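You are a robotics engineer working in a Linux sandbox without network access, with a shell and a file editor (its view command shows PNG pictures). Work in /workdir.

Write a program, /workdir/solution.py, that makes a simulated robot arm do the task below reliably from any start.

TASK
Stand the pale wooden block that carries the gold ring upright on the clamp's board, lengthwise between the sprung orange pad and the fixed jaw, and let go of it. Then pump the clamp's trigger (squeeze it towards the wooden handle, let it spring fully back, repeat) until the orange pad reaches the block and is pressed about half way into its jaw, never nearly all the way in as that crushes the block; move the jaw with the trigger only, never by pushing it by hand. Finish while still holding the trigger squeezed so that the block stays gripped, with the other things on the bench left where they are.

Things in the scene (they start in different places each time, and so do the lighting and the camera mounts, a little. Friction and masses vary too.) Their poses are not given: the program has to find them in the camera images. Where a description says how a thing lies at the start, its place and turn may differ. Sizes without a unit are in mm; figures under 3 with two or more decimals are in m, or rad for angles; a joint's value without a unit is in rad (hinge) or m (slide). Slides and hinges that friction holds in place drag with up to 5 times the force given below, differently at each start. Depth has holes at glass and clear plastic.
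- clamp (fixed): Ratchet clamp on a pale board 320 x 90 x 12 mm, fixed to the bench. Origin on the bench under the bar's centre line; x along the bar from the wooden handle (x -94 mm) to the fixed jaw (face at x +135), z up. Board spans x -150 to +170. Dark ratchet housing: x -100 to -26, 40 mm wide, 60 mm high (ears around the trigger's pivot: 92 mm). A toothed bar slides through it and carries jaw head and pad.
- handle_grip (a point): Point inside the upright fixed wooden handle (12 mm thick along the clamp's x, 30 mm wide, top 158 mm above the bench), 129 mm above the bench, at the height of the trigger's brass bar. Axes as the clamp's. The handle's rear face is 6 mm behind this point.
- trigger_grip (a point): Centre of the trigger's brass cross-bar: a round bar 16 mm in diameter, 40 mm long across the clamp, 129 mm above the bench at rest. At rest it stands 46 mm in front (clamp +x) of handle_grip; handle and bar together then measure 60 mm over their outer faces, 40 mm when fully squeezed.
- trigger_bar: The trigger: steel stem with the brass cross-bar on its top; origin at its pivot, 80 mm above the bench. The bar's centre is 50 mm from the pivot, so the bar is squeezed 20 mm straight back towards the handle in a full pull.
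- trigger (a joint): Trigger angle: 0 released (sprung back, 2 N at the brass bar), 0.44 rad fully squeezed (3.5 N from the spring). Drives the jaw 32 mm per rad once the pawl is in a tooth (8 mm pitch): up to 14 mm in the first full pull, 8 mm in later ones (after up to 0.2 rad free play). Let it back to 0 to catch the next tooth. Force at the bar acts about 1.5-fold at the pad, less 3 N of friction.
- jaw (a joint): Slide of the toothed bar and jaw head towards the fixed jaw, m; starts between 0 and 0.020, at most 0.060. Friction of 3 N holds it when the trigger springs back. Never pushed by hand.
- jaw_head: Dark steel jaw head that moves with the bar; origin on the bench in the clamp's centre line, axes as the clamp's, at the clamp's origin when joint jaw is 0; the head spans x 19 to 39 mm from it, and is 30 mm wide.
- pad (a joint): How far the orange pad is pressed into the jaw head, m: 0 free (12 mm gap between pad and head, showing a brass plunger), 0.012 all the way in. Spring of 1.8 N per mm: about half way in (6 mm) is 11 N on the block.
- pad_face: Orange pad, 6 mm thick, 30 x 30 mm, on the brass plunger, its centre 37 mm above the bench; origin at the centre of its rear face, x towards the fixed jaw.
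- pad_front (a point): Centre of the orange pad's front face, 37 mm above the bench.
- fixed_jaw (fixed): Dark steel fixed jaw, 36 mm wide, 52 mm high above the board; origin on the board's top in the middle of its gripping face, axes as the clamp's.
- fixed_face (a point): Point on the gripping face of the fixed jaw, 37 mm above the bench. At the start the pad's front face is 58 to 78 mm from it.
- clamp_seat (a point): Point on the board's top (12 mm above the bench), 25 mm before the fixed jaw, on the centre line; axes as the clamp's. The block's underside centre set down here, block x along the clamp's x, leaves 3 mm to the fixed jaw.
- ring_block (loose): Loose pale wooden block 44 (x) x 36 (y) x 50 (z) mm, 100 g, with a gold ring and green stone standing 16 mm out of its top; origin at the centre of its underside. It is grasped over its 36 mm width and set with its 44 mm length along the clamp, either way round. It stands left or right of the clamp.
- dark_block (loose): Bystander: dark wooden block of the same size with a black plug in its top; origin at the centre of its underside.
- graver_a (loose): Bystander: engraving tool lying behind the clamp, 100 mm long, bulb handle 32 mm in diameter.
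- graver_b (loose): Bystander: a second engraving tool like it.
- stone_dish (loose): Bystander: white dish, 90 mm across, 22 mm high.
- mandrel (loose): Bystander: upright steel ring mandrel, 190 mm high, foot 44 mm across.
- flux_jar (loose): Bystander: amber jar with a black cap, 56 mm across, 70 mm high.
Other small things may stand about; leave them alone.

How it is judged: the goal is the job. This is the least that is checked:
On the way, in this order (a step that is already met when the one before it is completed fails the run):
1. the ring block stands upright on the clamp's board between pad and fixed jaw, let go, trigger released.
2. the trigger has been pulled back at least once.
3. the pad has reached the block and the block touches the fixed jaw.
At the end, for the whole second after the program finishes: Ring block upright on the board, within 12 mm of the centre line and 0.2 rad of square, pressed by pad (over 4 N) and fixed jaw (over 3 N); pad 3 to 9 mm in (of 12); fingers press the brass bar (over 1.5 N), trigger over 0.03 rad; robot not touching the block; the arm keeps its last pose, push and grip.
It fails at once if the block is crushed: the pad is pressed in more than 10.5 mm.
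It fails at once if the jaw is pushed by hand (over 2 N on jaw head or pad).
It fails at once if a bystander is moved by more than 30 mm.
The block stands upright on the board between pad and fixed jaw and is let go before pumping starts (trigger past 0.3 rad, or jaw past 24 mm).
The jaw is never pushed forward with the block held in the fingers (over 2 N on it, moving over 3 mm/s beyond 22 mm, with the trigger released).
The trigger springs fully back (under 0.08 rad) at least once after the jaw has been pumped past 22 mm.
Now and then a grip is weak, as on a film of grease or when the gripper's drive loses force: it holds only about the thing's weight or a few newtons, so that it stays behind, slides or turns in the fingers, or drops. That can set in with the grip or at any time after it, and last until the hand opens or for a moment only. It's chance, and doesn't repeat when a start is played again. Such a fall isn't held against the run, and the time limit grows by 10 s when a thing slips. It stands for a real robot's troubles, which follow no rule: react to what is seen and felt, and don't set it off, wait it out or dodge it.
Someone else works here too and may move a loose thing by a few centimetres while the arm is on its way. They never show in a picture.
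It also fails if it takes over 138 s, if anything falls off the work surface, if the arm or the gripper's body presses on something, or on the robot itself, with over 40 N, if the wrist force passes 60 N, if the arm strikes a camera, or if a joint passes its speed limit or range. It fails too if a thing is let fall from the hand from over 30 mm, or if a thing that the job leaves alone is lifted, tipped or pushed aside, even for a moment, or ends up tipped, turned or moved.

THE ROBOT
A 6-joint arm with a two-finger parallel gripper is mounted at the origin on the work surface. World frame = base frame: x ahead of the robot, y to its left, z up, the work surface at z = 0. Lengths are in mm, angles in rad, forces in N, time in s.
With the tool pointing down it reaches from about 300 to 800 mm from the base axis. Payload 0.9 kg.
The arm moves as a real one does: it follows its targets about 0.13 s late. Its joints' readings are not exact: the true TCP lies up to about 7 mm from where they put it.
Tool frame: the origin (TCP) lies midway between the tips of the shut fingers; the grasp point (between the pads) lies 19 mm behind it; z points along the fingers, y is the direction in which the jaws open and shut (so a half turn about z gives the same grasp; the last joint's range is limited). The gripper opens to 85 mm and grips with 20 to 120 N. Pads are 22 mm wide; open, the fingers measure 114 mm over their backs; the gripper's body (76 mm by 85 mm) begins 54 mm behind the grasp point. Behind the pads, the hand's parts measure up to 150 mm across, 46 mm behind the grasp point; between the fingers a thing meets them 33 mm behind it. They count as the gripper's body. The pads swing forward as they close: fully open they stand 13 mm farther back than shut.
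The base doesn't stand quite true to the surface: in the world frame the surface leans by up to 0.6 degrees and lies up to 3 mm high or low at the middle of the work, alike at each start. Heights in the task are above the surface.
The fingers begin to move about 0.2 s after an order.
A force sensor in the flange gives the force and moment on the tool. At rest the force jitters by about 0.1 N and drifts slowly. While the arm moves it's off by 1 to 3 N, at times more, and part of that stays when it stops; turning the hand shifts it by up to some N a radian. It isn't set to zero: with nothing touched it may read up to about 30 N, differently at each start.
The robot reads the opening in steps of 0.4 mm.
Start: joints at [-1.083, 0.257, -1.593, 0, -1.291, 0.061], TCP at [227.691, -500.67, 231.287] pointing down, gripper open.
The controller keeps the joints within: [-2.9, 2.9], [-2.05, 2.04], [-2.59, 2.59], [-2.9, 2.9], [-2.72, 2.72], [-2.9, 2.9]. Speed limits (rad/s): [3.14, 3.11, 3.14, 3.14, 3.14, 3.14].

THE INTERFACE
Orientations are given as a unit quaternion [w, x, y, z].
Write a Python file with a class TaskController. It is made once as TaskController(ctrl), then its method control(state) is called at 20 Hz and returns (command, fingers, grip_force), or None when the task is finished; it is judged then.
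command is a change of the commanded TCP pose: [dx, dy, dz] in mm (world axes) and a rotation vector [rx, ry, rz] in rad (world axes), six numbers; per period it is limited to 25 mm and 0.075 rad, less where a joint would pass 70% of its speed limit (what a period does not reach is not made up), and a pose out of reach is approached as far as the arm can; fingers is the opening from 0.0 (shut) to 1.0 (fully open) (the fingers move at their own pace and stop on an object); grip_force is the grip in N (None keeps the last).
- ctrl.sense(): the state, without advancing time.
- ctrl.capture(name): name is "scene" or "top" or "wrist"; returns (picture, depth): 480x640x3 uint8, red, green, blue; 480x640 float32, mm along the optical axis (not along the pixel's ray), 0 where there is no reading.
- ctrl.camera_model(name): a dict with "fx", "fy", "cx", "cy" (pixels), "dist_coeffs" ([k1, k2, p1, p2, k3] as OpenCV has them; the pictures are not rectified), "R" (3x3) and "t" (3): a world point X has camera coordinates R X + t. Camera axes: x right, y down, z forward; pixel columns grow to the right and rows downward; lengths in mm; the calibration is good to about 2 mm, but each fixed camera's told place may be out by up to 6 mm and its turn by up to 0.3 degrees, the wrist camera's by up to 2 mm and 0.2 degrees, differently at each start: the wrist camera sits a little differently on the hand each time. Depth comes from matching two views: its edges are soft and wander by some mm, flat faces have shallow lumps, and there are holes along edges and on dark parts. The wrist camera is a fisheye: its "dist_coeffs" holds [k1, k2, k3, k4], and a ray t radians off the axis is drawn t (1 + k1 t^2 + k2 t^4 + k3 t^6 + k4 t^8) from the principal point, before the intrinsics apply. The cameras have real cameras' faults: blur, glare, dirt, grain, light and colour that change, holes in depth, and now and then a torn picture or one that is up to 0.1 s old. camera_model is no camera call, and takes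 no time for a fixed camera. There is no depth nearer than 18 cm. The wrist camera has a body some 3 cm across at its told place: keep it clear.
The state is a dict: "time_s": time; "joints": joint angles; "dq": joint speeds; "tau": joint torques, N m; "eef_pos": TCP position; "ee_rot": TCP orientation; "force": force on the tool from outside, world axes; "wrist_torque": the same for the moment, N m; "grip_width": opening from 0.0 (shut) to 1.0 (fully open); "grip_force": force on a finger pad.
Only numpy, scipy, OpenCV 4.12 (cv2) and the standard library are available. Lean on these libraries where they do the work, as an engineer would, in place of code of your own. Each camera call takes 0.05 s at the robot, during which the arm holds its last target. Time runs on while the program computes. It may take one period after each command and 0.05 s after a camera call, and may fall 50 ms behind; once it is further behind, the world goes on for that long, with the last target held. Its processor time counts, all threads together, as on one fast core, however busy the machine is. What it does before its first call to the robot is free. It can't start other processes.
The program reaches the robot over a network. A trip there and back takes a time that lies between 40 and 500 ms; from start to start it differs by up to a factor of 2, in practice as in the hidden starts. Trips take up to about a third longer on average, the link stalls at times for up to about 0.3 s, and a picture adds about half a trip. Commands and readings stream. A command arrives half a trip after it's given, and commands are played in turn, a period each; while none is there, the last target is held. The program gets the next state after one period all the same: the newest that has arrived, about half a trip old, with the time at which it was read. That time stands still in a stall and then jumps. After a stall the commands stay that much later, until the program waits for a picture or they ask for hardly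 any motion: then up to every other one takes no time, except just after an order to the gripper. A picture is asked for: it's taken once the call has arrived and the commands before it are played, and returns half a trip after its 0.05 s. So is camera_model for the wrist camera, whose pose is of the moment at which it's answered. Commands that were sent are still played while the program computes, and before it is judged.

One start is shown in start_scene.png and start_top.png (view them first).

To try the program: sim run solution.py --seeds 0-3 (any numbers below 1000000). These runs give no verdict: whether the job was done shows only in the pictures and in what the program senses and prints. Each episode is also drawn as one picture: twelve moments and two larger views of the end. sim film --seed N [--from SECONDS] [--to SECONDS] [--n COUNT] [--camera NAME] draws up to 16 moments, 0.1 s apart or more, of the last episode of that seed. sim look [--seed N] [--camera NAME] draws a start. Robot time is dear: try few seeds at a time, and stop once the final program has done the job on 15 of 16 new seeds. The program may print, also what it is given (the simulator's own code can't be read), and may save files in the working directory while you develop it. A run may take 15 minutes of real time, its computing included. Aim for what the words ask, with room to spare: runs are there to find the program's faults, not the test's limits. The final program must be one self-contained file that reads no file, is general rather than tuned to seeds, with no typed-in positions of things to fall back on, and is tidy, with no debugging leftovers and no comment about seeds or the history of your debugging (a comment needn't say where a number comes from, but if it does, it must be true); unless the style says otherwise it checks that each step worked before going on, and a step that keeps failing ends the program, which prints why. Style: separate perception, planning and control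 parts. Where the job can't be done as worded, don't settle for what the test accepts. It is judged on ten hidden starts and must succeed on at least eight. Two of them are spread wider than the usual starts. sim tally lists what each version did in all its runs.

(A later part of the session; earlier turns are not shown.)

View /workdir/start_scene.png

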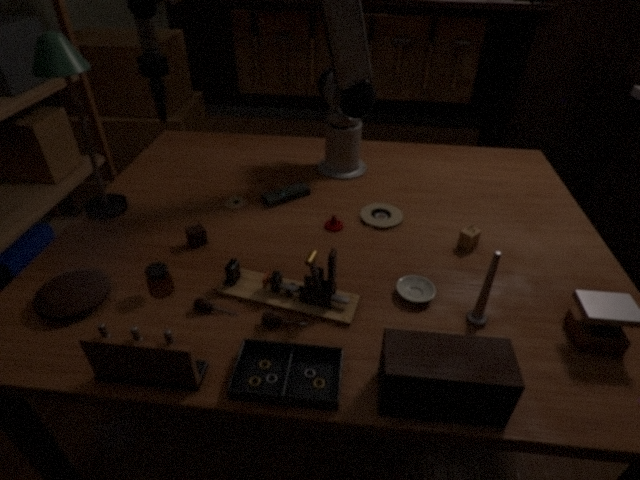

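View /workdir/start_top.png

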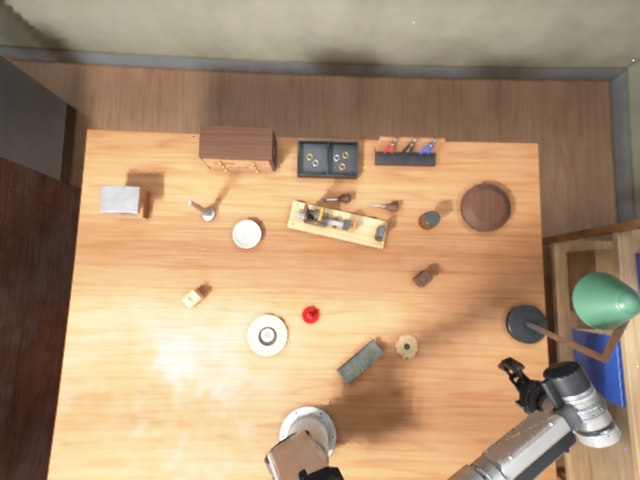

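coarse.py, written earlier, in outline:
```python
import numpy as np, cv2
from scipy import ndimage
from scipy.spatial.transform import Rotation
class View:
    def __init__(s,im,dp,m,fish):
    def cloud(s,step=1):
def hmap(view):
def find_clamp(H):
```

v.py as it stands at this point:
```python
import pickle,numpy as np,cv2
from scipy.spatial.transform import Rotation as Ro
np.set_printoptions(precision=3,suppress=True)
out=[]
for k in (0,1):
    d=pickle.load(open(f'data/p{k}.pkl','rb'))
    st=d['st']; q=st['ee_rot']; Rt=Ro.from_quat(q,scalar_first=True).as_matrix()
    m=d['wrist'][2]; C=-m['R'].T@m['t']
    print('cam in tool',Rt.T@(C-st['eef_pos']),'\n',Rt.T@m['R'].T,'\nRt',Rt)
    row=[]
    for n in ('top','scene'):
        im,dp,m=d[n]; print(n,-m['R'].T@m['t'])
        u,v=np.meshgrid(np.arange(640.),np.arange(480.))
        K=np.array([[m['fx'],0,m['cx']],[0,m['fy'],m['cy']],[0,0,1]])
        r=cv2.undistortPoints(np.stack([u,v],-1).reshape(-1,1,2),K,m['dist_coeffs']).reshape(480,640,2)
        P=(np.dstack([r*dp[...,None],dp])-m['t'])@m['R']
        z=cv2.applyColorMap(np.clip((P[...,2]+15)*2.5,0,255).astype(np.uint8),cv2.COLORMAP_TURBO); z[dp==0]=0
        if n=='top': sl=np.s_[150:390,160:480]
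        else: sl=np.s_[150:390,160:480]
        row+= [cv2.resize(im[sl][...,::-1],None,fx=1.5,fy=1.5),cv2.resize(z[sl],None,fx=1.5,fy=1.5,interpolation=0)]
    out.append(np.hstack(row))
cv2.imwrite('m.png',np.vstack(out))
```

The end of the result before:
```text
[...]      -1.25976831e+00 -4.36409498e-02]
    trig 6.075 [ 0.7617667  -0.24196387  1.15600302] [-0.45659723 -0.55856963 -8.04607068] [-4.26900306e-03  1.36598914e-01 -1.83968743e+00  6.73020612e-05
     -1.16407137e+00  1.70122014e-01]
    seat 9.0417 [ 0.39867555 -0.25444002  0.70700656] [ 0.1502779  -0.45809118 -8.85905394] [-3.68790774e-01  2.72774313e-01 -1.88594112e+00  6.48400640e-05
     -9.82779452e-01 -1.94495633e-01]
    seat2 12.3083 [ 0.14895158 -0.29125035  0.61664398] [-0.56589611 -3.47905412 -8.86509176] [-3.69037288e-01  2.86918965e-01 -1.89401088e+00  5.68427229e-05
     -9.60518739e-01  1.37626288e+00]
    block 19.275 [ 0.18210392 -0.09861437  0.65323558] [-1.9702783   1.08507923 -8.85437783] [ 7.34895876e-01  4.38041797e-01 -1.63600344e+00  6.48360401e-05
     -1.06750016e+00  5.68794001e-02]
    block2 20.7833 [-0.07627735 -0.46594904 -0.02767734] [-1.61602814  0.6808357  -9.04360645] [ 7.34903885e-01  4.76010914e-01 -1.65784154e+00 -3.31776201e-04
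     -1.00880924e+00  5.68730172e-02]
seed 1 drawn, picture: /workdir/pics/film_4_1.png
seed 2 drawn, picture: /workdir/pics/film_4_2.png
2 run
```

```bash
cd /workdir; cat > v.py <<'E'
from coarse import *
import pickle,sys
for k in (0,1):
    caps,_=pickle.load(open(f'data/q{k}.pkl','rb'))
    I=[c[1][...,::-1] for c in caps[1:]]
    cv2.imwrite(f'm{k}.png',np.vstack([np.hstack(I[:3]),np.hstack(I[3:])]))
    Z=[]
    for c in caps[1:]:
        V=View(*c[1:4],True); P,_=V.cloud(); z=np.zeros((480,640)); z[c[2]>0]=P[:,2]
        z=cv2.applyColorMap(np.clip((z+15)*2.5,0,255).astype(np.uint8),cv2.COLORMAP_TURBO); z[c[2]==0]=0; Z.append(z)
    cv2.imwrite(f'z{k}.png',np.vstack([np.hstack(Z[:3]),np.hstack(Z[3:])]))
E
python3 v.py
```

View /workdir/m0.png

View /workdir/m1.png

View /workdir/z0.png

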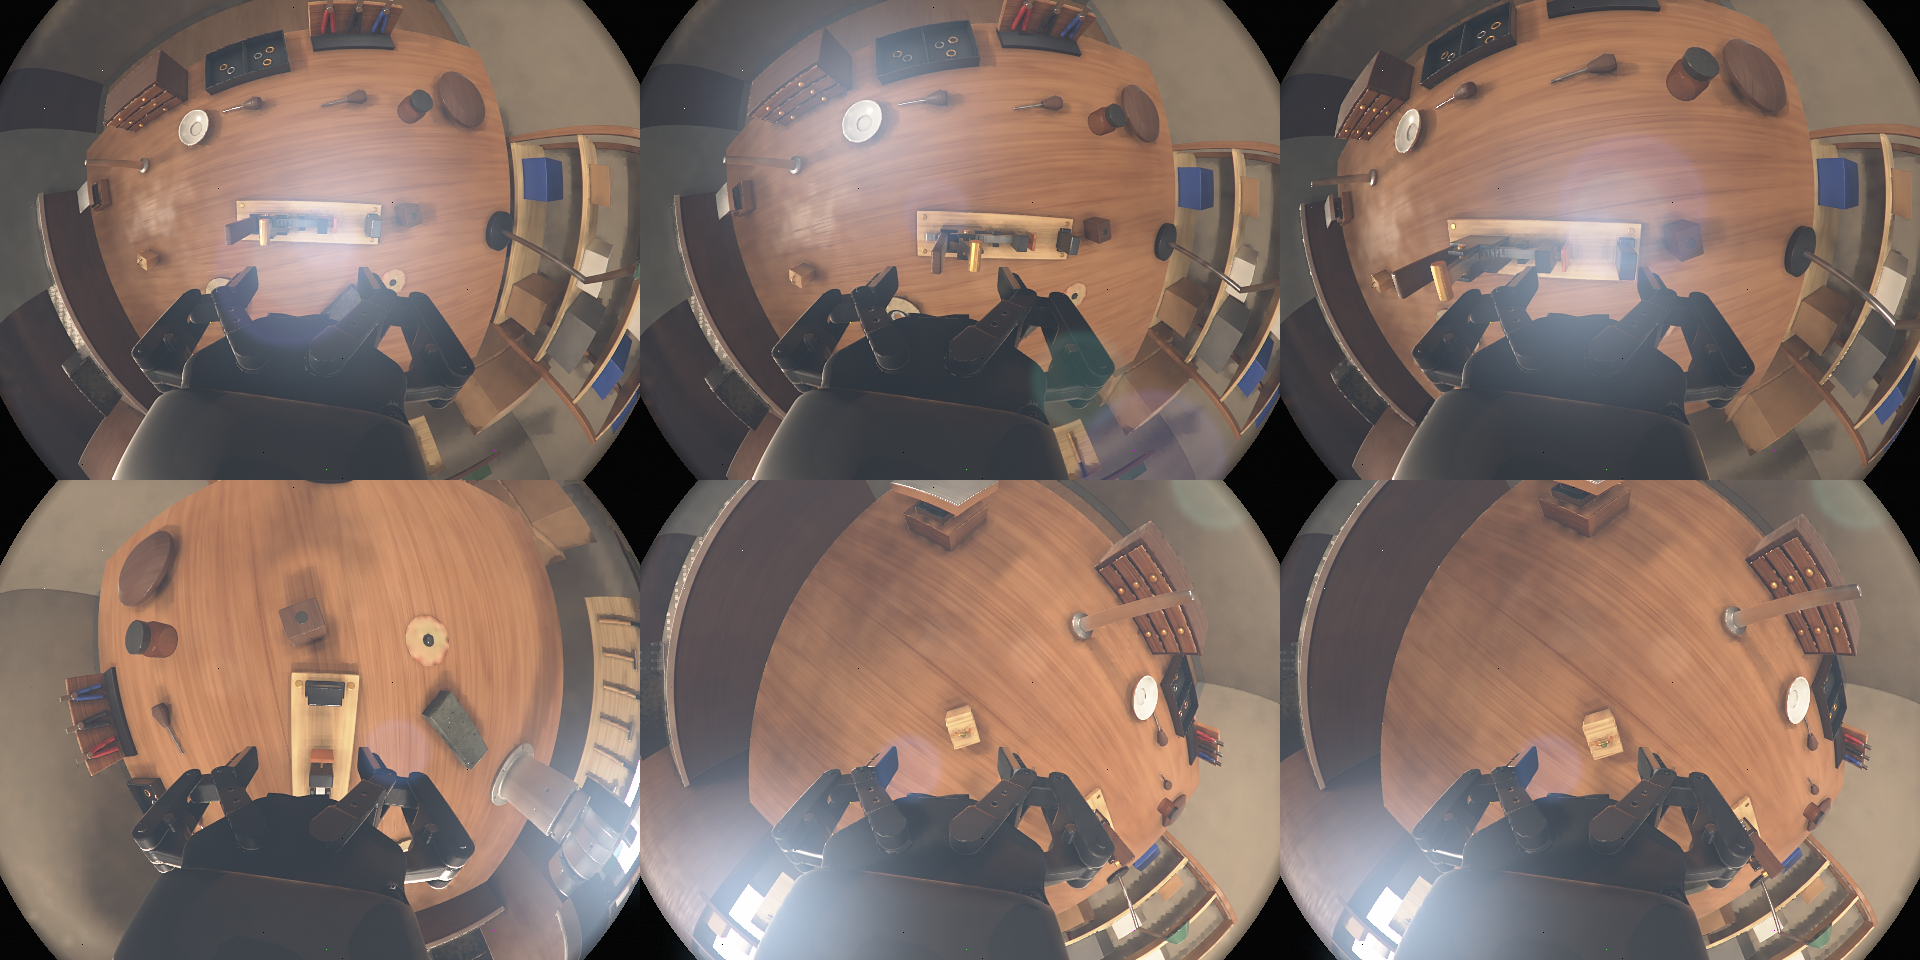

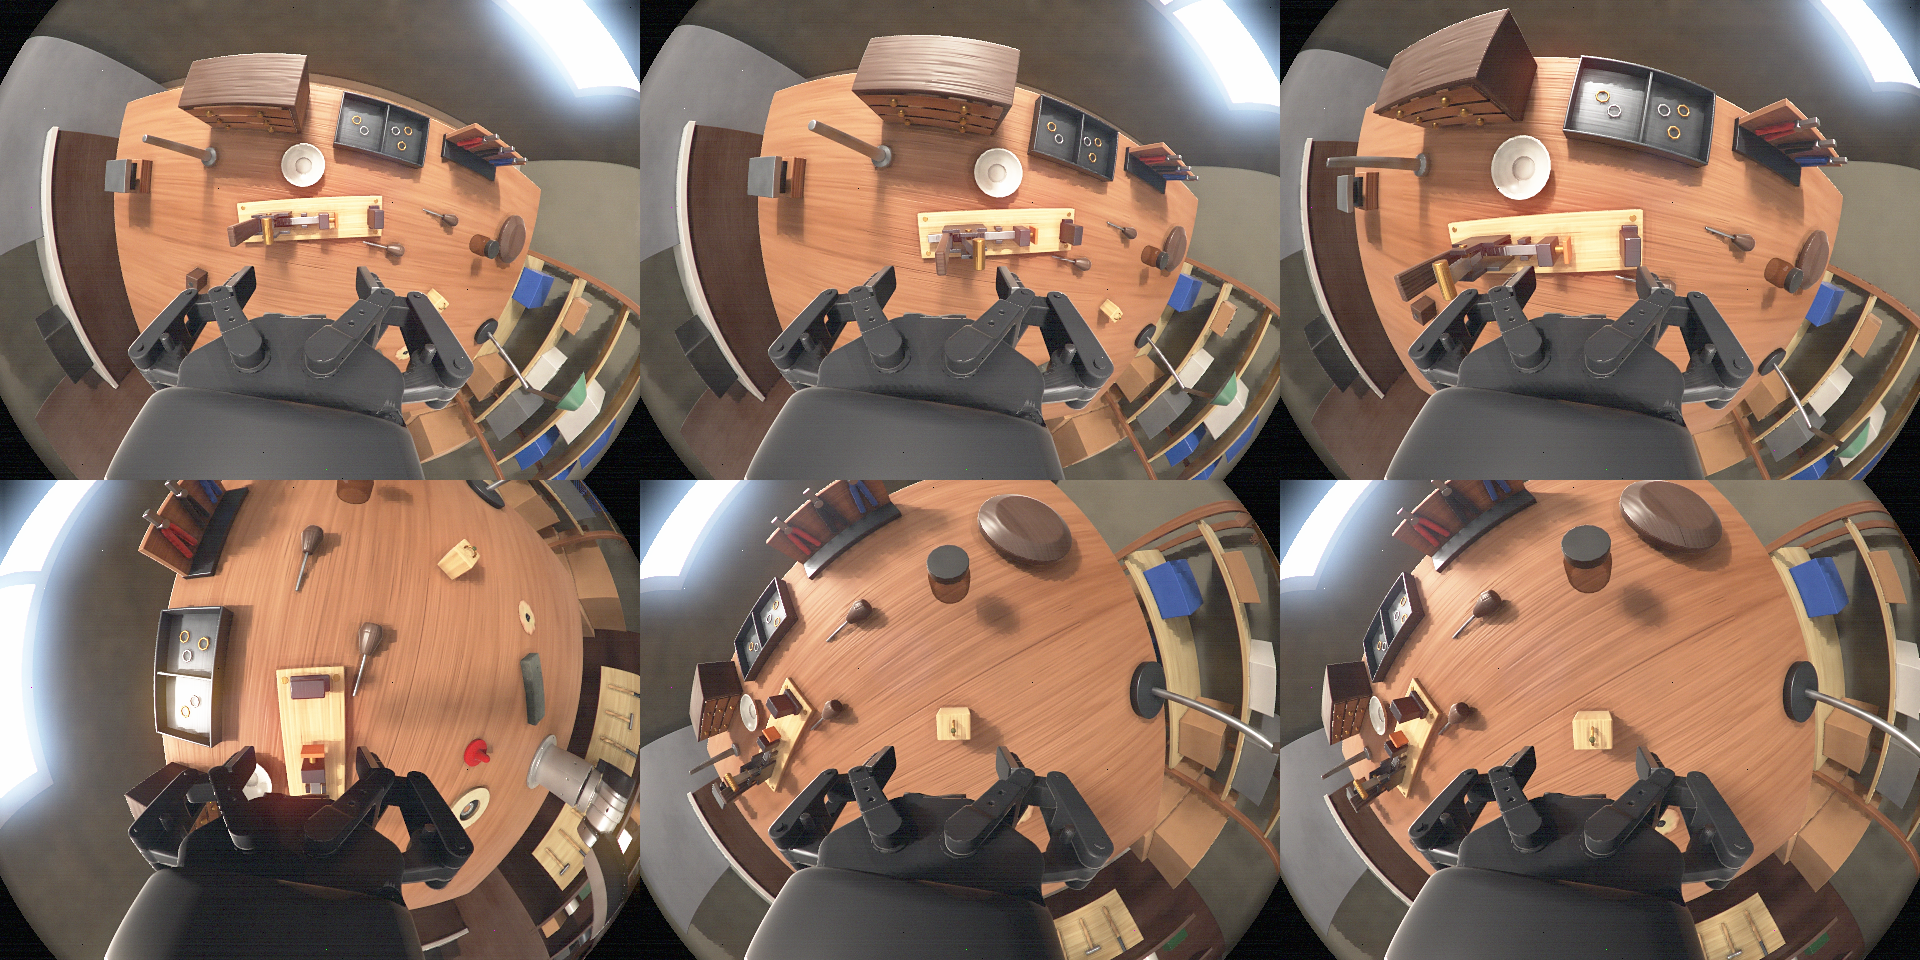

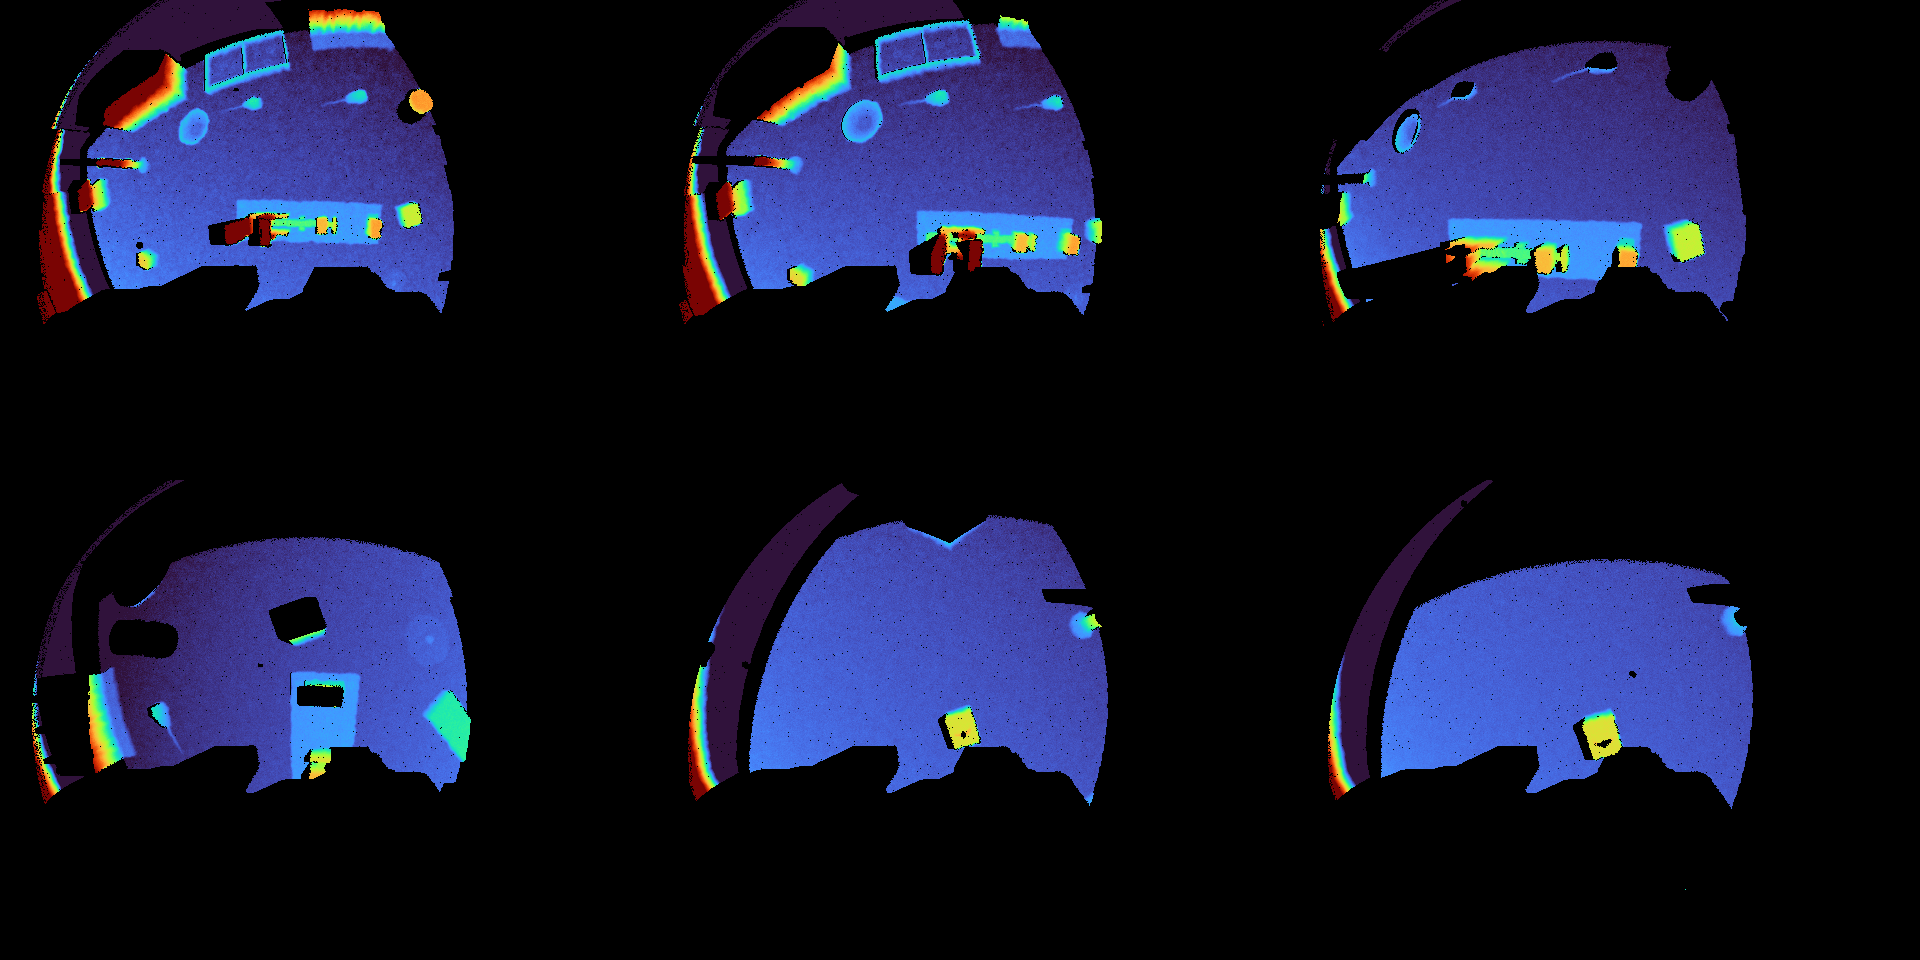

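```bash
cd /workdir; cat > v.py <<'E'
from coarse import *
import pickle,sys
np.set_printoptions(precision=4,suppress=True)
rows=[]
for k in (0,1):
    caps,_=pickle.load(open(f'data/q{k}.pkl','rb'))
    for c in caps[1:]:
        V=View(*c[1:4],True); P,_=V.cloud(); C=-V.R.T@V.t
        P=P[(np.linalg.norm(P[:,:2]-c[4]['eef_pos'][:2],axis=1)<220)&(abs(P[:,2])<20)]
        A=np.c_[P[:,:2]-c[4]['eef_pos'][:2],np.ones(len(P))]; cf=np.array([0,0,np.median(P[:,2])])
        for tol in (6,4,3,2):
            m=abs(P[:,2]-A@cf)<tol; cf=np.linalg.lstsq(A[m],P[m,2],rcond=None)[0]
        Rt=Rotation.from_quat(c[4]['ee_rot'],scalar_first=True).as_matrix()
        print(k,c[0],cf,np.std((P[:,2]-A@cf)[m]),m.mean(),Rt.T@(C-c[4]['eef_pos']))
    for c in caps[2:4]:
        rows.append(cv2.resize(c[1][190:310,130:450,::-1] ,None,fx=3,fy=3,interpolation=cv2.INTER_CUBIC))
        V=View(*c[1:4],True); P,_=V.cloud(); z=np.zeros((480,640)); z[c[2]>0]=P[:,2]
        z=cv2.applyColorMap(np.clip((z+15)*2.5,0,255).astype(np.uint8),cv2.COLORMAP_TURBO); z[c[2]==0]=0
        rows[-1]=np.hstack([rows[-1],cv2.resize(z[190:310,130:450],None,fx=3,fy=3,interpolation=0)])
cv2.imwrite('m.png',np.vstack(rows))
E
python3 v.py
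```

View /workdir/m.png

View /workdir/pics/film_4_2.png

```text
0 c_hi [-0.0147  0.0089 -6.1341] 0.8696939227461645 0.7734752238526089 [  65.7011   11.3736 -142.2435]
0 trig [-0.0163  0.0072 -6.4675] 0.817095996452261 0.8173431003761631 [  65.2179   11.7557 -141.6938]
0 seat [-0.0146  0.0098 -7.5599] 0.7442883560454102 0.8186668089306196 [  65.3853   11.7857 -142.0178]
0 seat2 [-0.0158  0.012  -6.8905] 0.743258558954999 0.8574972710131984 [  65.611    11.6984 -142.1914]
0 block [-0.0149  0.0001 -4.7562] 0.7353172344340714 0.9870685213807315 [  65.4737   11.6902 -142.0636]
0 block2 [-0.0139  0.0007 -4.0557] 0.7141896099483731 0.9901155751238305 [  65.612    11.6884 -142.2657]
1 c_hi [-0.0163  0.0077 -6.0305] 0.8812734137245621 0.6442146450531023 [  65.6951   11.356  -141.888 ]
1 trig [-0.0163  0.0064 -5.4402] 0.8142192807659452 0.7004145667371159 [  65.6394   11.6811 -142.284 ]
1 seat [-0.0106  0.0081 -7.8107] 0.9426242165221177 0.5665462408691754 [  65.496    11.6721 -142.0761]
1 seat2 [-0.0156  0.0101 -7.576 ] 0.7500245893112771 0.7399286815728604 [  65.6002   11.755  -142.0938]
1 block [-0.0154  0.0141 -8.2839] 0.739383212504032 0.9693036781732995 [  65.4905   11.6894 -141.8027]
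1 block2 [-0.0131  0.0128 -6.719 ] 0.7107057040985053 0.9795107528123629 [  65.6077   11.6916 -142.2601]
```

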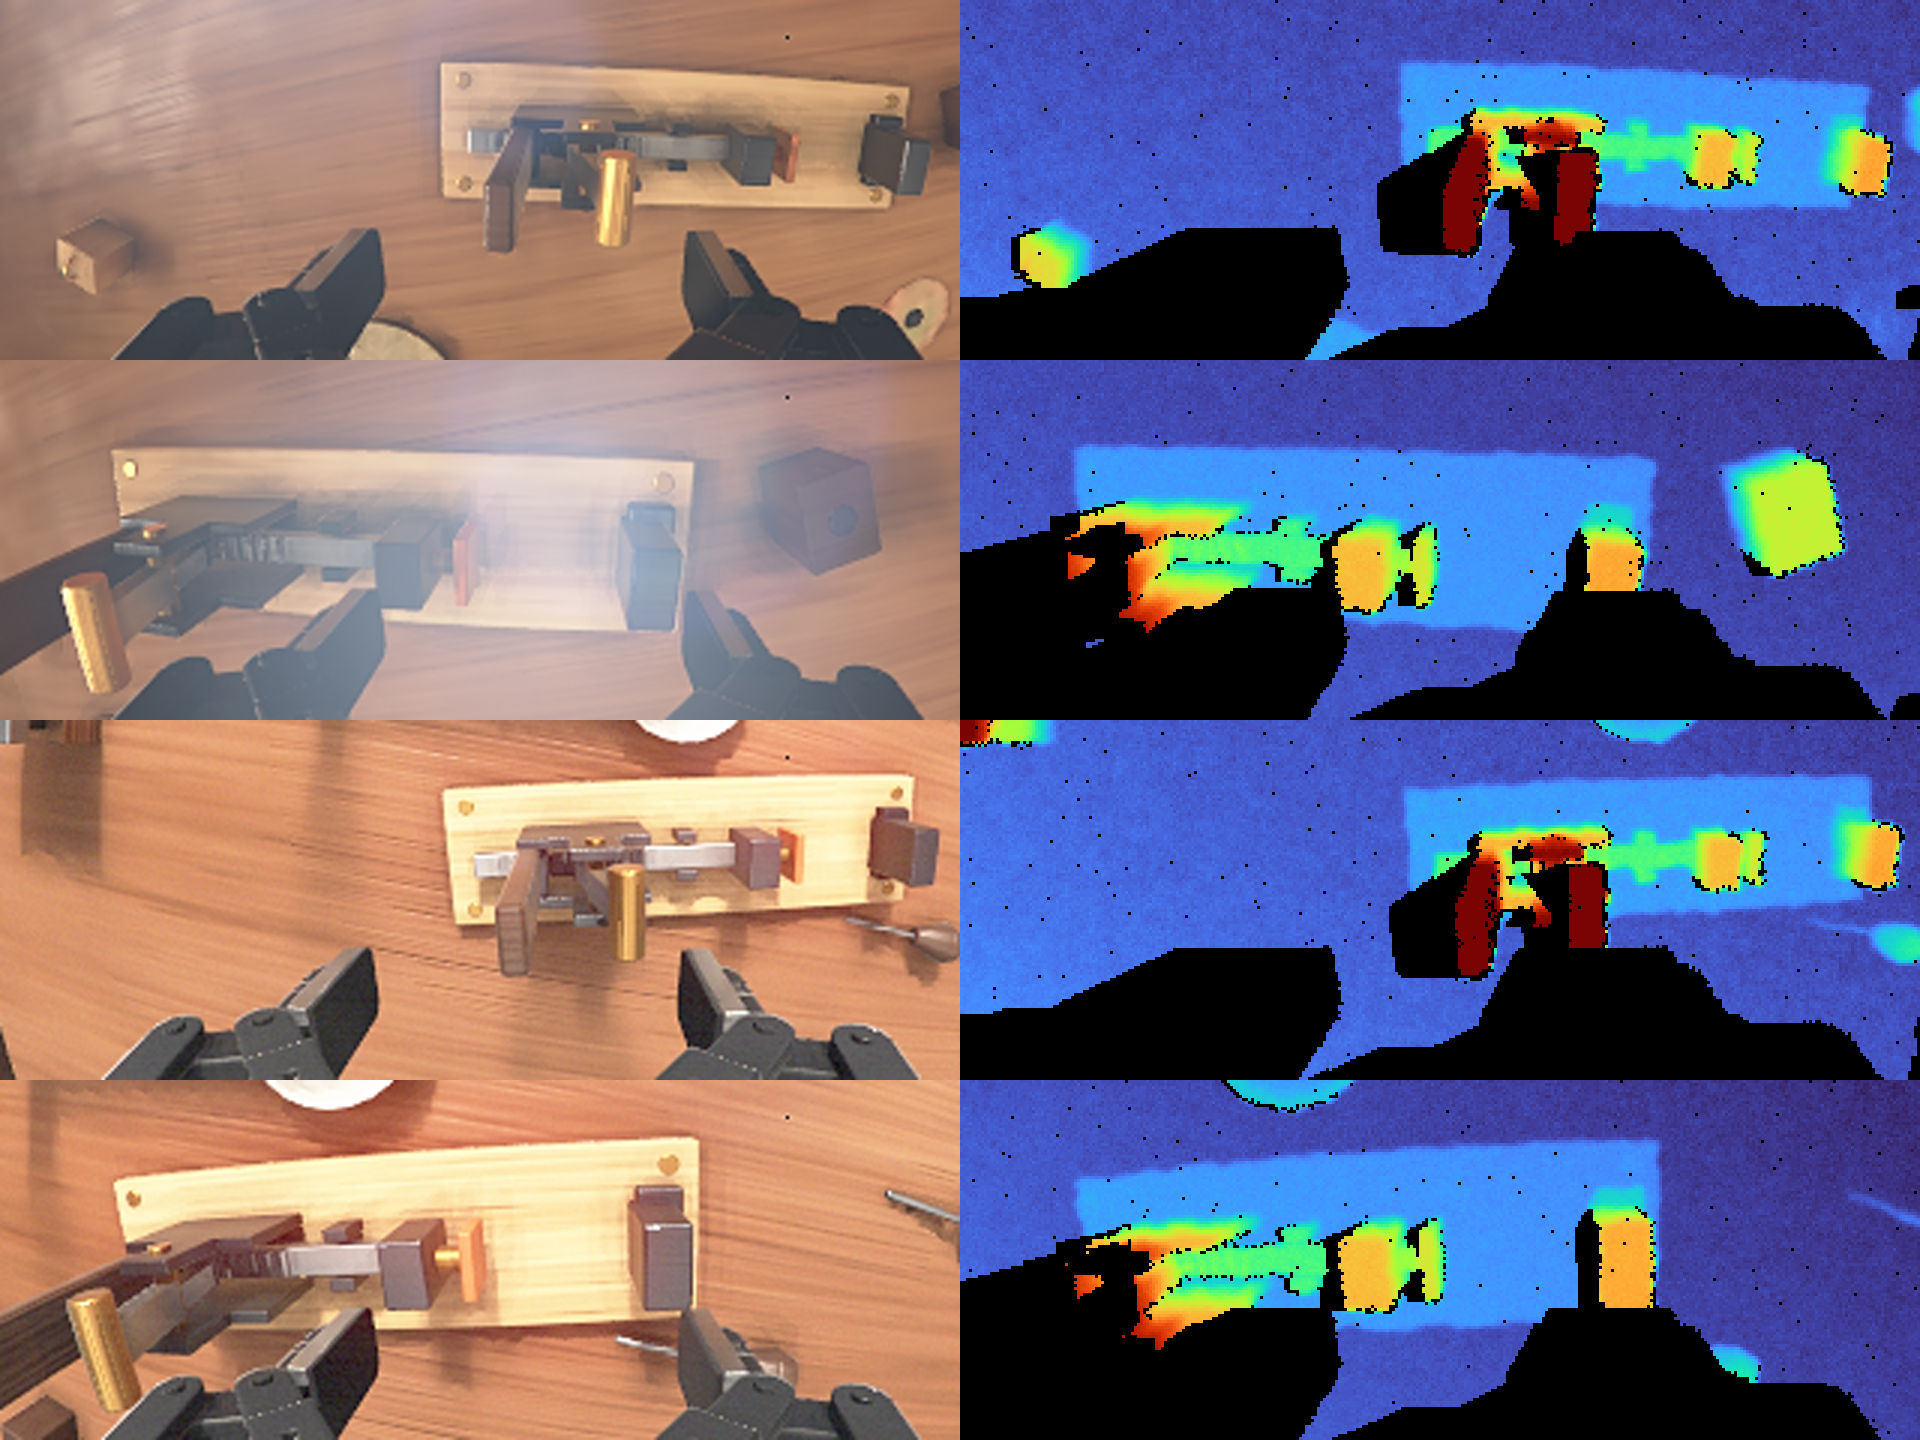

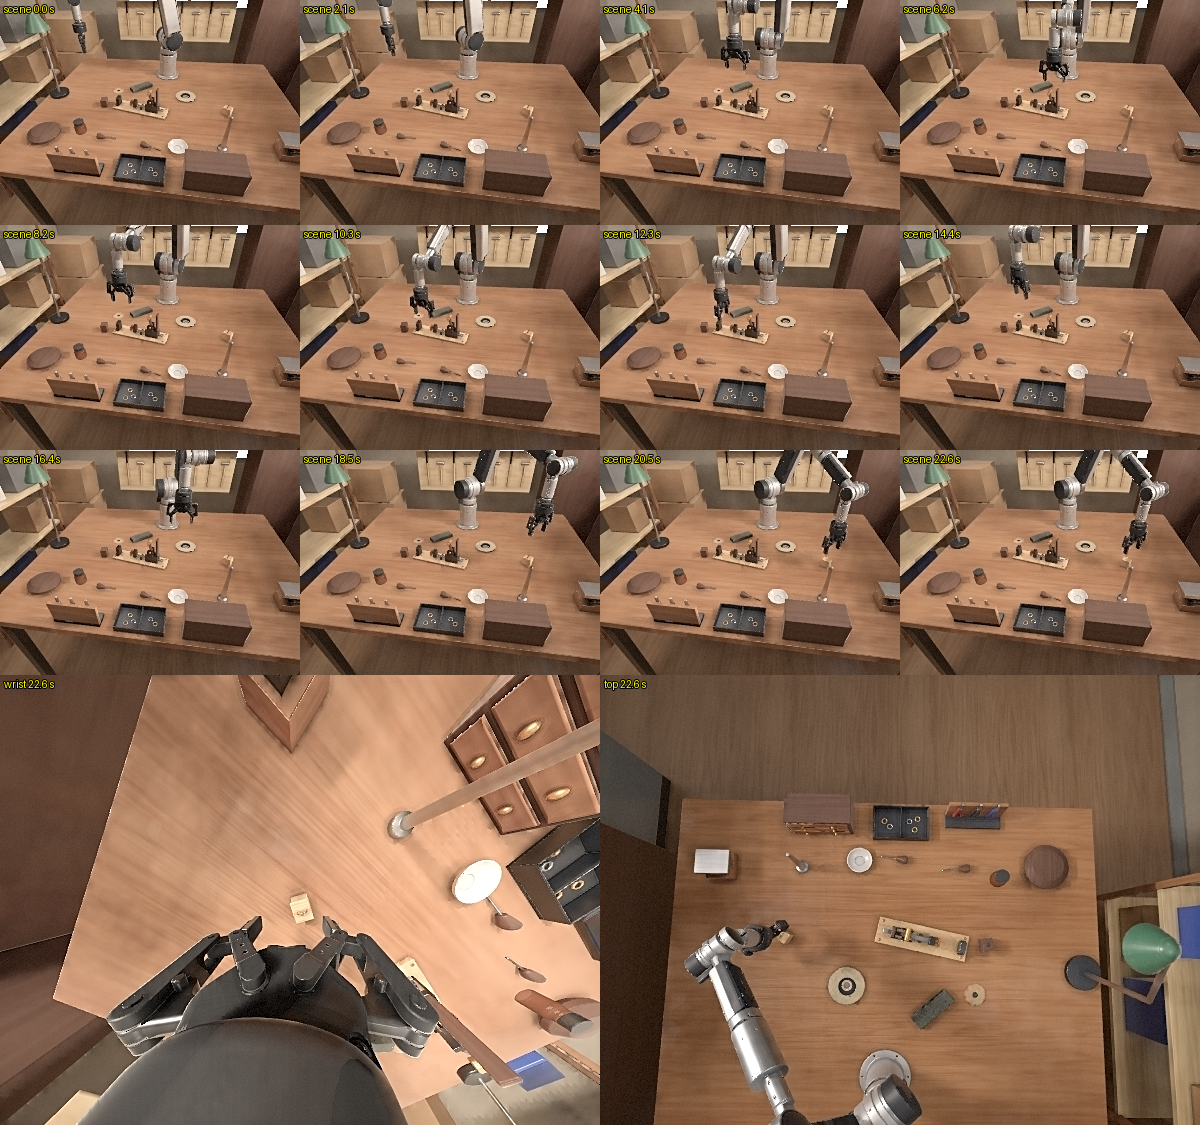

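```bash
cd /workdir; cat > v.py <<'E'
from coarse import *
import pickle,sys
np.set_printoptions(precision=2,suppress=True,linewidth=200)
rows=[]
for k,(cx,cy,a) in enumerate([(468,-106,-1.745),(648,102,-1.396)]):
    caps,_=pickle.load(open(f'data/q{k}.pkl','rb'))
    for c in caps[1:4]:
        V=View(*c[1:4],True); P,Co=V.cloud()
        k2=(np.linalg.norm(P[:,:2]-[cx,cy],axis=1)<220); P=P[k2];Co=Co[k2]
        A=np.c_[P[:,:2]-[cx,cy],np.ones(len(P))]; cf=np.array([0,0,np.percentile(P[:,2],35)])
        for tol in (6,4,3,2):
            m=abs(P[:,2]-A@cf)<tol; cf=np.linalg.lstsq(A[m],P[m,2],rcond=None)[0]
        n=np.array([-cf[0],-cf[1],1]);n/=np.linalg.norm(n); x=np.array([np.cos(a),np.sin(a),0]); x-=n*(n@x); x/=np.linalg.norm(x)
        Q=(P-[cx,cy,cf[2]])@np.c_[x,np.cross(n,x),n]
        b=(abs(Q[:,2]-12)<2.5)&(abs(Q[:,1])<65)&(abs(Q[:,0]-10)<180)
        r=cv2.minAreaRect(Q[b,:2].astype(np.float32)); print(c[0],r,np.median(Q[b,2]))
        an=np.radians((r[2]+45)%90-45); Q[:,:2]=(Q[:,:2]-r[0])@np.array([[np.cos(an),-np.sin(an)],[np.sin(an),np.cos(an)]])+[10,0]
        im=np.zeros((480,1600,3),np.uint8)
        for g in range(-160,200,20): cv2.line(im,((g+180)*4,0),((g+180)*4,479),(60,60,60)); cv2.putText(im,str(g),((g+180)*4,12),0,.4,(255,255,255))
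        for g in range(0,120,20): cv2.line(im,(0,460-g*4),(1599,460-g*4),(60,60,60))
        for q,col in zip(Q,Co):
            if abs(q[1])<30: cv2.circle(im,(int((q[0]+180)*4),int(460-q[2]*4)),1,col[::-1].tolist(),-1)
        if c[0]!='c_hi': rows.append(im[:,:])
        for nm,x0,x1 in (('fix',130,170),('head',15,62)):
            s=Q[(Q[:,0]>x0)&(Q[:,0]<x1)&(abs(Q[:,1])<30)&(Q[:,2]>57)]
            print('  ',nm,np.percentile(s,[2,50,98],axis=0).T.ravel())
cv2.imwrite('m.png',np.vstack(rows))
E
python3 v.py
```

View /workdir/m.png

```text
c_hi ((15.1651611328125, -12.677974700927734), (337.32373046875, 100.30632019042969), 0.37077537178993225) 11.922729271713033
   fix [134.57 142.46 153.6  -24.25  -5.56   9.45  58.13  63.34  65.12]
   head [ 31.77  39.31  48.68 -14.12  -0.45  10.75  57.68  59.52  61.37]
trig ((21.840774536132812, -15.781700134277344), (91.86900329589844, 330.13360595703125), 88.46248626708984) 11.982196616444448
   fix [130.39 137.24 149.89 -15.32   1.73  16.03  57.55  63.27  65.07]
   head [ 25.88  33.3   42.68 -12.31   0.97  14.59  57.34  59.38  61.06]
seat ((16.02685546875, -13.798358917236328), (90.99449157714844, 320.1779479980469), 87.92098999023438) 11.95571847639129
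   fix [134.01 142.22 152.66   0.39   9.9   18.32  57.78  63.52  64.99]
   head [ 31.73  41.55  50.09 -13.04   1.93  14.22  57.12  59.52  60.94]
c_hi ((21.926742553710938, 6.465755462646484), (324.8730163574219, 117.68721008300781), 3.08772611618042) 11.954018510513972
   fix [131.26 139.19 147.95 -29.52 -13.7    1.06  57.79  63.41  65.32]
   head [ 27.52  35.33  43.12 -25.48 -13.01  -0.57  57.31  59.4   61.33]
trig ((21.270675659179688, 3.9099807739257812), (322.67816162109375, 117.88329315185547), 4.538997650146484) 11.894807787533392
   fix [131.12 138.62 153.78 -29.33 -14.53   1.48  57.28  63.01  64.98]
   head [ 29.18  36.24  44.86 -24.   -10.58   0.99  57.43  59.28  60.83]
seat ((21.323501586914062, 7.168495178222656), (113.74773406982422, 324.4384765625), 81.63140106201172) 11.939359712177488
   fix [131.44 141.4  152.48  -4.54  12.35  28.61  57.86  63.5   64.96]
   head [ 30.52  40.41  50.24 -20.96  -7.53   5.12  57.59  59.37  60.86]
```

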